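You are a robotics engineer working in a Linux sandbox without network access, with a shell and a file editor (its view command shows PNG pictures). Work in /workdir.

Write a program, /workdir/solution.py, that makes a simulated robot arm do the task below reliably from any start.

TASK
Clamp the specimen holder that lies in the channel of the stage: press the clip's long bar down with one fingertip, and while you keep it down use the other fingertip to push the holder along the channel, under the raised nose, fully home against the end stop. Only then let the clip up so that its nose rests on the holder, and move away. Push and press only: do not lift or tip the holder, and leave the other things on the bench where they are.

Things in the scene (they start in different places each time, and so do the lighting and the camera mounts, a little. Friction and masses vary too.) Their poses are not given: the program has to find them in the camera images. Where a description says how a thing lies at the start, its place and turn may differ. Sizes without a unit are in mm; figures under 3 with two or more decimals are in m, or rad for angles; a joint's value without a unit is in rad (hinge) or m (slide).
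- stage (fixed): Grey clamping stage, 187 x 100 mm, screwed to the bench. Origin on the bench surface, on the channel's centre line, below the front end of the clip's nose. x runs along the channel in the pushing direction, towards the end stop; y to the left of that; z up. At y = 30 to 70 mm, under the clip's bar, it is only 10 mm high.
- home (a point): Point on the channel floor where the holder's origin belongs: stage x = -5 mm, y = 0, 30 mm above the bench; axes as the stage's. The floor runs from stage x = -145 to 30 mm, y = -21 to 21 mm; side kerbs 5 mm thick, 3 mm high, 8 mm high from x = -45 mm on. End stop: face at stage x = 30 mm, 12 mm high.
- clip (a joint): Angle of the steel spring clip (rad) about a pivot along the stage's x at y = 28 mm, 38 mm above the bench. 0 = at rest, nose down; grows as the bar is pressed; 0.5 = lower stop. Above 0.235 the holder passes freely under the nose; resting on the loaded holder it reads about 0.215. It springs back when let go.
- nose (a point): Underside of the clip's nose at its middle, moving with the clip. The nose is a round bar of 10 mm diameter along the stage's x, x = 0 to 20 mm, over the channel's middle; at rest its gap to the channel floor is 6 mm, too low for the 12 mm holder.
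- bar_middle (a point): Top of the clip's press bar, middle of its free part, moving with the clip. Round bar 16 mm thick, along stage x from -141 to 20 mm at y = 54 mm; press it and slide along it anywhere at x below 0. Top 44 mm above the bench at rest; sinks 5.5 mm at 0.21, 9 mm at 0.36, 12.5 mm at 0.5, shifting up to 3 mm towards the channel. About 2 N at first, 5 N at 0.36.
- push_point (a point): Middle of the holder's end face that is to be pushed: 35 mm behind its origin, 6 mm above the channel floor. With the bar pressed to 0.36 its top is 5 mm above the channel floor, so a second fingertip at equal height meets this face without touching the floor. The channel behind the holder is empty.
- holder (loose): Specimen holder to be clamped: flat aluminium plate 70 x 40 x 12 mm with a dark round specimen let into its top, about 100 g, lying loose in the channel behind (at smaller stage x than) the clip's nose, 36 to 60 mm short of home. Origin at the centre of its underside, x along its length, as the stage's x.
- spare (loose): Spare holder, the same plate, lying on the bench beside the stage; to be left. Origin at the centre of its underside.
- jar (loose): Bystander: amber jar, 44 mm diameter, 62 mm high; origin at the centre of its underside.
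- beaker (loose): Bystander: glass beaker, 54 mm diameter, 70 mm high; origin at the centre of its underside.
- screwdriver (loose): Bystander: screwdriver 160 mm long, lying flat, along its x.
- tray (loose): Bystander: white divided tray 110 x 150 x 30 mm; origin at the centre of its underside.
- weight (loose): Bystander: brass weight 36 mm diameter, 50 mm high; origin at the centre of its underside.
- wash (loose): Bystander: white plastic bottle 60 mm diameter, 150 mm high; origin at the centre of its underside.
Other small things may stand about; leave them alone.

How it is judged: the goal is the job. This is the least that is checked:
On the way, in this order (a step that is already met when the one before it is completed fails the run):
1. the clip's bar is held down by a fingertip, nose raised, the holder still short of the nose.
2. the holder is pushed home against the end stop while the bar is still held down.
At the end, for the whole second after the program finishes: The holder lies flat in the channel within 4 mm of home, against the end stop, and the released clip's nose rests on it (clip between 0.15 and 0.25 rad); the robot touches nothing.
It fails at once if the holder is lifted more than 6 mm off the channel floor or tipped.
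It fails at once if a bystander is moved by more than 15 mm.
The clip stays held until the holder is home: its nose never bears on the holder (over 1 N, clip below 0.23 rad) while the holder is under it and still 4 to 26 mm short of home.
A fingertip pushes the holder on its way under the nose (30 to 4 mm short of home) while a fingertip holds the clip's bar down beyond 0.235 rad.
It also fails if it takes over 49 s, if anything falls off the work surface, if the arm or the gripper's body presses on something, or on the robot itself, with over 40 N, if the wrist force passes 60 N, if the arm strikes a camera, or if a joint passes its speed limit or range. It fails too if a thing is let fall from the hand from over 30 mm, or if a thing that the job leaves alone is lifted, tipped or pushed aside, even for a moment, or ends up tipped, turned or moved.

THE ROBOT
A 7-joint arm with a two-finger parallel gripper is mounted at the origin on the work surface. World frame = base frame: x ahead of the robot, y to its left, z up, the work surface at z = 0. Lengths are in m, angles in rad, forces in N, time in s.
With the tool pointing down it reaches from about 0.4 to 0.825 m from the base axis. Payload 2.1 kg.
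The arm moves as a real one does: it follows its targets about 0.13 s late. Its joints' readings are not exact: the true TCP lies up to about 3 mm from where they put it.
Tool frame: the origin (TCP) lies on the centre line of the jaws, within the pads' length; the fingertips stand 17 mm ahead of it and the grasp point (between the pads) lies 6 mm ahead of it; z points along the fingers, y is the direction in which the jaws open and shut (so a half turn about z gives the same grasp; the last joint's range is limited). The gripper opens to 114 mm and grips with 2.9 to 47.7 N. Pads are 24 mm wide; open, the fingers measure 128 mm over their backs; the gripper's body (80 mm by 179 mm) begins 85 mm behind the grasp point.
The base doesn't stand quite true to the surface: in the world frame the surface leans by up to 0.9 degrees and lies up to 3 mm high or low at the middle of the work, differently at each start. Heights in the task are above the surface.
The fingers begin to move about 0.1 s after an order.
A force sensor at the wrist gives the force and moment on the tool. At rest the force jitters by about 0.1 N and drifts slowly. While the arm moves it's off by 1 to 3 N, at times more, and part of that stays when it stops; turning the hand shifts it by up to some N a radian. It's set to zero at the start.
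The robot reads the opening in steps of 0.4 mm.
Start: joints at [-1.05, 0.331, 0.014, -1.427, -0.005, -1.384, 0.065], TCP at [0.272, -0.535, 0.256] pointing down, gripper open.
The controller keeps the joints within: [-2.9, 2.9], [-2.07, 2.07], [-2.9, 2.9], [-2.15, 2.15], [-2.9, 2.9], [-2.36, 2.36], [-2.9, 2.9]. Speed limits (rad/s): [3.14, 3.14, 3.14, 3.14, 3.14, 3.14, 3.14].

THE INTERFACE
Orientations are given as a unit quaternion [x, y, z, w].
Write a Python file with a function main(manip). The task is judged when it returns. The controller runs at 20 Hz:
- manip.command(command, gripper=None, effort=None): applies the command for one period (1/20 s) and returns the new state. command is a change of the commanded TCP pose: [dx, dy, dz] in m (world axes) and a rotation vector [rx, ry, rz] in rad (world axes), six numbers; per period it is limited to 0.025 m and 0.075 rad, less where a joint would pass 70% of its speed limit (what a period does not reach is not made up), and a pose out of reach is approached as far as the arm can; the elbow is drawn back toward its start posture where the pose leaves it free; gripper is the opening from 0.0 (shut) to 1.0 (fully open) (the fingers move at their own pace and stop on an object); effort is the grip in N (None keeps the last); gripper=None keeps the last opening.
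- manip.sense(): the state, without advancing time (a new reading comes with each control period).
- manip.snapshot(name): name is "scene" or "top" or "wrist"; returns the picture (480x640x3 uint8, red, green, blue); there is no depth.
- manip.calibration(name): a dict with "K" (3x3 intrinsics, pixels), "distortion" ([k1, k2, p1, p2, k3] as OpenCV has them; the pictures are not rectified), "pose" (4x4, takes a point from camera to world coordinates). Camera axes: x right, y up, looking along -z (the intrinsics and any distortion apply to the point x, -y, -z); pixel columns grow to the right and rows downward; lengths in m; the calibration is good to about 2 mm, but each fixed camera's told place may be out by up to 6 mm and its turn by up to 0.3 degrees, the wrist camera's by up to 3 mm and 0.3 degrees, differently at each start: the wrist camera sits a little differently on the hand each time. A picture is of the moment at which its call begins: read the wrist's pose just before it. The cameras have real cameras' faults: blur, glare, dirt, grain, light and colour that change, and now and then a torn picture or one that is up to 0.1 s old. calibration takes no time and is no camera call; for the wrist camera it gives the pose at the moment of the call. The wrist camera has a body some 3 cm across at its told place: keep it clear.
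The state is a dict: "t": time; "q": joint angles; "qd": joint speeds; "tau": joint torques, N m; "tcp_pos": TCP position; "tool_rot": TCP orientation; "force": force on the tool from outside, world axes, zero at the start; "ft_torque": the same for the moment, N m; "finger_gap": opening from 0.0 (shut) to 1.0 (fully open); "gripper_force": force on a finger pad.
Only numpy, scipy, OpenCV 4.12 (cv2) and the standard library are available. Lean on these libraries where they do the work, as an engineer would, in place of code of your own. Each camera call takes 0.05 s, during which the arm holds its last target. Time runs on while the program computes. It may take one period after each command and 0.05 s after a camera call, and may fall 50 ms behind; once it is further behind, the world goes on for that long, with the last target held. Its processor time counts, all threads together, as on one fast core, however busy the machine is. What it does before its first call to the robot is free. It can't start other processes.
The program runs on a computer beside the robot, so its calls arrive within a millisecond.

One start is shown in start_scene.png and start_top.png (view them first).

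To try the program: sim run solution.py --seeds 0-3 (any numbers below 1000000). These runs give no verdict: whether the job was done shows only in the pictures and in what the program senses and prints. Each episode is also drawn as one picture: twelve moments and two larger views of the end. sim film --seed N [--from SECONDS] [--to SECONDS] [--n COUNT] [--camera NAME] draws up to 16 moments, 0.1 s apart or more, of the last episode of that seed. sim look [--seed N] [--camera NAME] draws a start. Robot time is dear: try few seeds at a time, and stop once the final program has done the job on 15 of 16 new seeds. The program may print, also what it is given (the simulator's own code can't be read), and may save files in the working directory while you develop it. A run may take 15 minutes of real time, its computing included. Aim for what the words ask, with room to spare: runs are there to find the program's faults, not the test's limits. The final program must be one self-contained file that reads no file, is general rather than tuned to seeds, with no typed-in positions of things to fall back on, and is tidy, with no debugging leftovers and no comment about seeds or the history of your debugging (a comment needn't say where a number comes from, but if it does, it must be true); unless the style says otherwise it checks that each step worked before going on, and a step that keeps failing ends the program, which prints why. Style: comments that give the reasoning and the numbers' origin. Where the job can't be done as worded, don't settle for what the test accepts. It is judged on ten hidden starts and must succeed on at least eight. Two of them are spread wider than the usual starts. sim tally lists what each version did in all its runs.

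View /workdir/start_scene.png

View /workdir/start_top.png

```bash
cd /workdir; ls -la; sim --help; sim run --help; sim look --help; sim film --help; nproc; python3 -V
```

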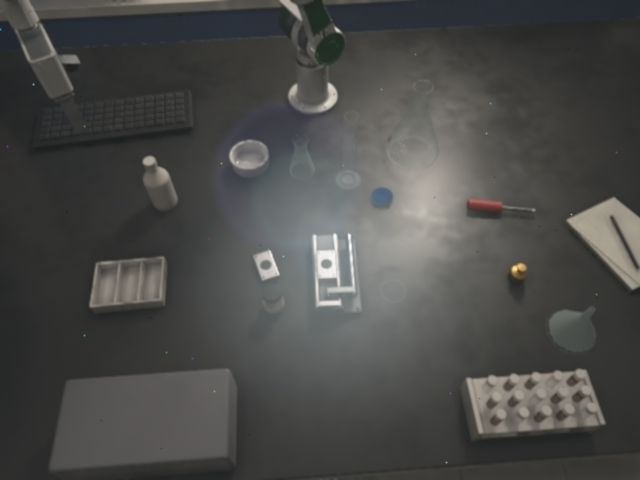

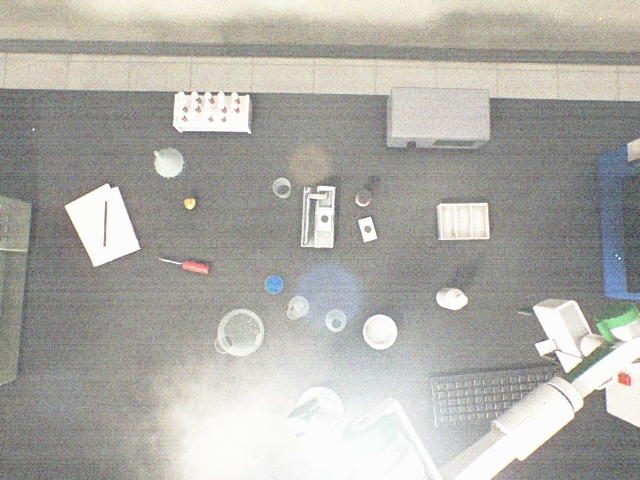

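```text
total 832
drwxr-xr-x  3 agent agent   4096 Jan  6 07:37 .
drwxr-xr-x 23 root  root    4096 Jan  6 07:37 ..
drwxr-xr-x  2 agent agent   4096 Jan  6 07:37 pics
-rw-r--r--  1 agent agent 263487 Jan  1  1970 start_scene.png
-rw-r--r--  1 agent agent 573438 Jan  1  1970 start_top.png
usage: sim [-h] {run,look,film,tally} ...

positional arguments:
  {run,look,film,tally}

options:
  -h, --help            show this help message and exit
usage: sim run [-h] [--seeds SEEDS] [--film] program

positional arguments:
  program

options:
  -h, --help     show this help message and exit
  --seeds SEEDS
  --film
usage: sim look [-h] [--seed SEED] [--camera CAMERA]

options:
  -h, --help       show this help message and exit
  --seed SEED
  --camera CAMERA
usage: sim film [-h] [--seed SEED] [--from START] [--to STOP] [--n N]
                [--camera CAMERA]

options:
  -h, --help       show this help message and exit
  --seed SEED
  --from START
  --to STOP
  --n N
  --camera CAMERA
4
Python 3.13.15
```

```bash
cd /workdir; for s in 0 1 2 3; do sim look --seed $s; done; sim look --seed 0 --camera wrist; ls pics
```

```text
picture: /workdir/pics/look_1.png
picture: /workdir/pics/look_2.png
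picture: /workdir/pics/look_3.png
picture: /workdir/pics/look_4.png
picture: /workdir/pics/look_5.png
look_1.png
look_2.png
look_3.png
look_4.png
look_5.png
```

View /workdir/pics/look_1.png

View /workdir/pics/look_2.png

View /workdir/pics/look_5.png

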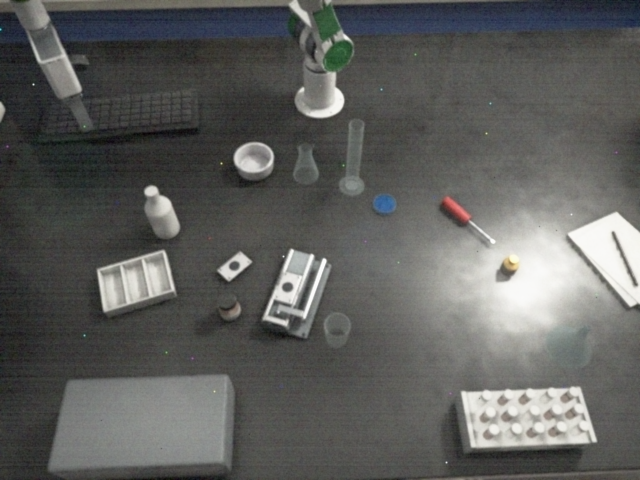

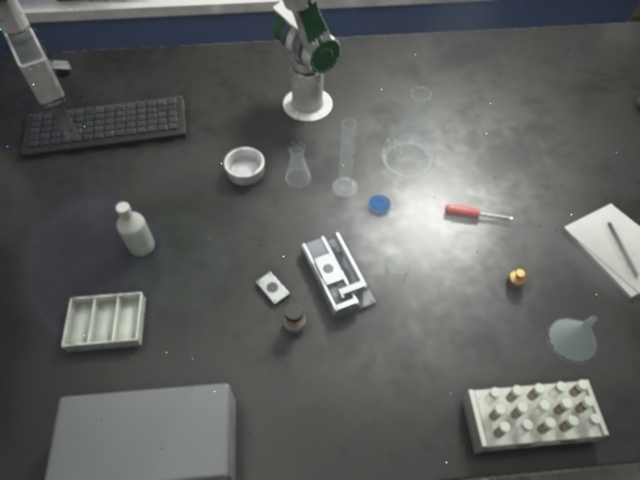

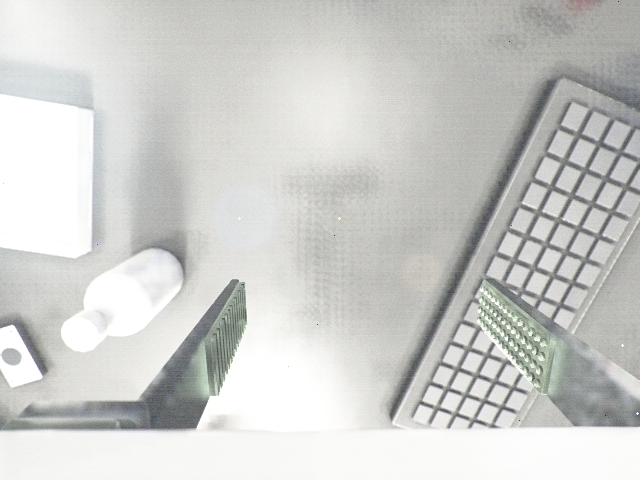

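```bash
cd /workdir; mkdir -p dev; cat > dev/cap0.py <<'E'
import numpy as np, pickle, cv2, time
from scipy.spatial.transform import Rotation as R
np.set_printoptions(precision=4,suppress=True)
def main(m):
    s=m.sense(); print(s)
    print(R.from_quat(s['tool_rot']).as_matrix())
    d={}
    for n in ('scene','top','wrist'):
        c=m.calibration(n); print(n,c); d[n]=(c,[m.snapshot(n) for _ in range(3)])
    pickle.dump(d,open('/workdir/dev/c0.pkl','wb'))
E
sim run dev/cap0.py --seeds 0; ls dev
```

```text
seed 0: ran (1.75 s)
  peaks (forces smoothed over 0.04 s; joint_speed as a share of its limit): {'wrist_N': 0.21, 'joint_speed': 0.0}
  printed:
    {'t': 0.0, 'q': array([-1.0485,  0.3306,  0.0173, -1.4315, -0.    , -1.3836,  0.0662]), 'qd': array([-0.0095, -0.0017, -0.0055, -0.0001,  0.0009,  0.0059,  0.001 ]), 'tau': array([ -0.1042, -23.7353,  -0.9511,  10.0901,  -0.4624,  -0.2707,
             0.0222]), 'tcp_pos': array([ 0.2744, -0.5317,  0.2534]), 'tool_rot': array([ 0.8529, -0.522 , -0.0005, -0.0034]), 'force': array([0., 0., 0.]), 'ft_torque': array([-0.0015, -0.001 , -0.0023]), 'gripper_force': 0.0, 'finger_gap': 1.0014091949973578}
    [[ 0.4551 -0.8905  0.0027]
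     [-0.8904 -0.455   0.0064]
     [-0.0044 -0.0053 -1.    ]]
    scene {'K': array([[530.62,   0.  , 319.5 ],
           [  0.  , 530.62, 239.5 ],
           [  0.  ,   0.  ,   1.  ]]), 'distortion': array([0., 0., 0., 0., 0.]), 'pose': array([[ 0.0424, -0.8386,  0.5431,  1.1499],
           [ 0.999 ,  0.0281, -0.0345, -0.0588],
           [ 0.0137,  0.5441,  0.8389,  1.0672],
           [ 0.    ,  0.    ,  0.    ,  1.    ]])}
    top {'K': array([[391.65,   0.  , 327.07],
           [  0.  , 391.16, 241.83],
           [  0.  ,   0.  ,   1.  ]]), 'distortion': array([-0.0529,  0.0621,  0.0002,  0.0004, -0.021 ]), 'pose': array([[-0.0074,  0.9971, -0.0755,  0.4231],
           [-1.    , -0.0078, -0.0056, -0.0399],
           [-0.0062,  0.0755,  0.9971,  1.1977],
           [ 0.    ,  0.    ,  0.    ,  1.    ]])}
    wrist {'K': array([[390.91,   0.  , 321.5 ],
           [  0.  , 390.46, 243.29],
           [  0.  ,   0.  ,   1.  ]]), 'distortion': array([-0.0547,  0.0613, -0.0006,  0.001 , -0.0202]), 'pose': array([[-0.8904,  0.4419,  0.1094,  0.3248],
           [-0.4552, -0.8613, -0.2259, -0.5887],
           [-0.0056, -0.2509,  0.968 ,  0.4144],
           [ 0.    ,  0.    ,  0.    ,  1.    ]])}
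1 run
c0.pkl
cap0.py
```

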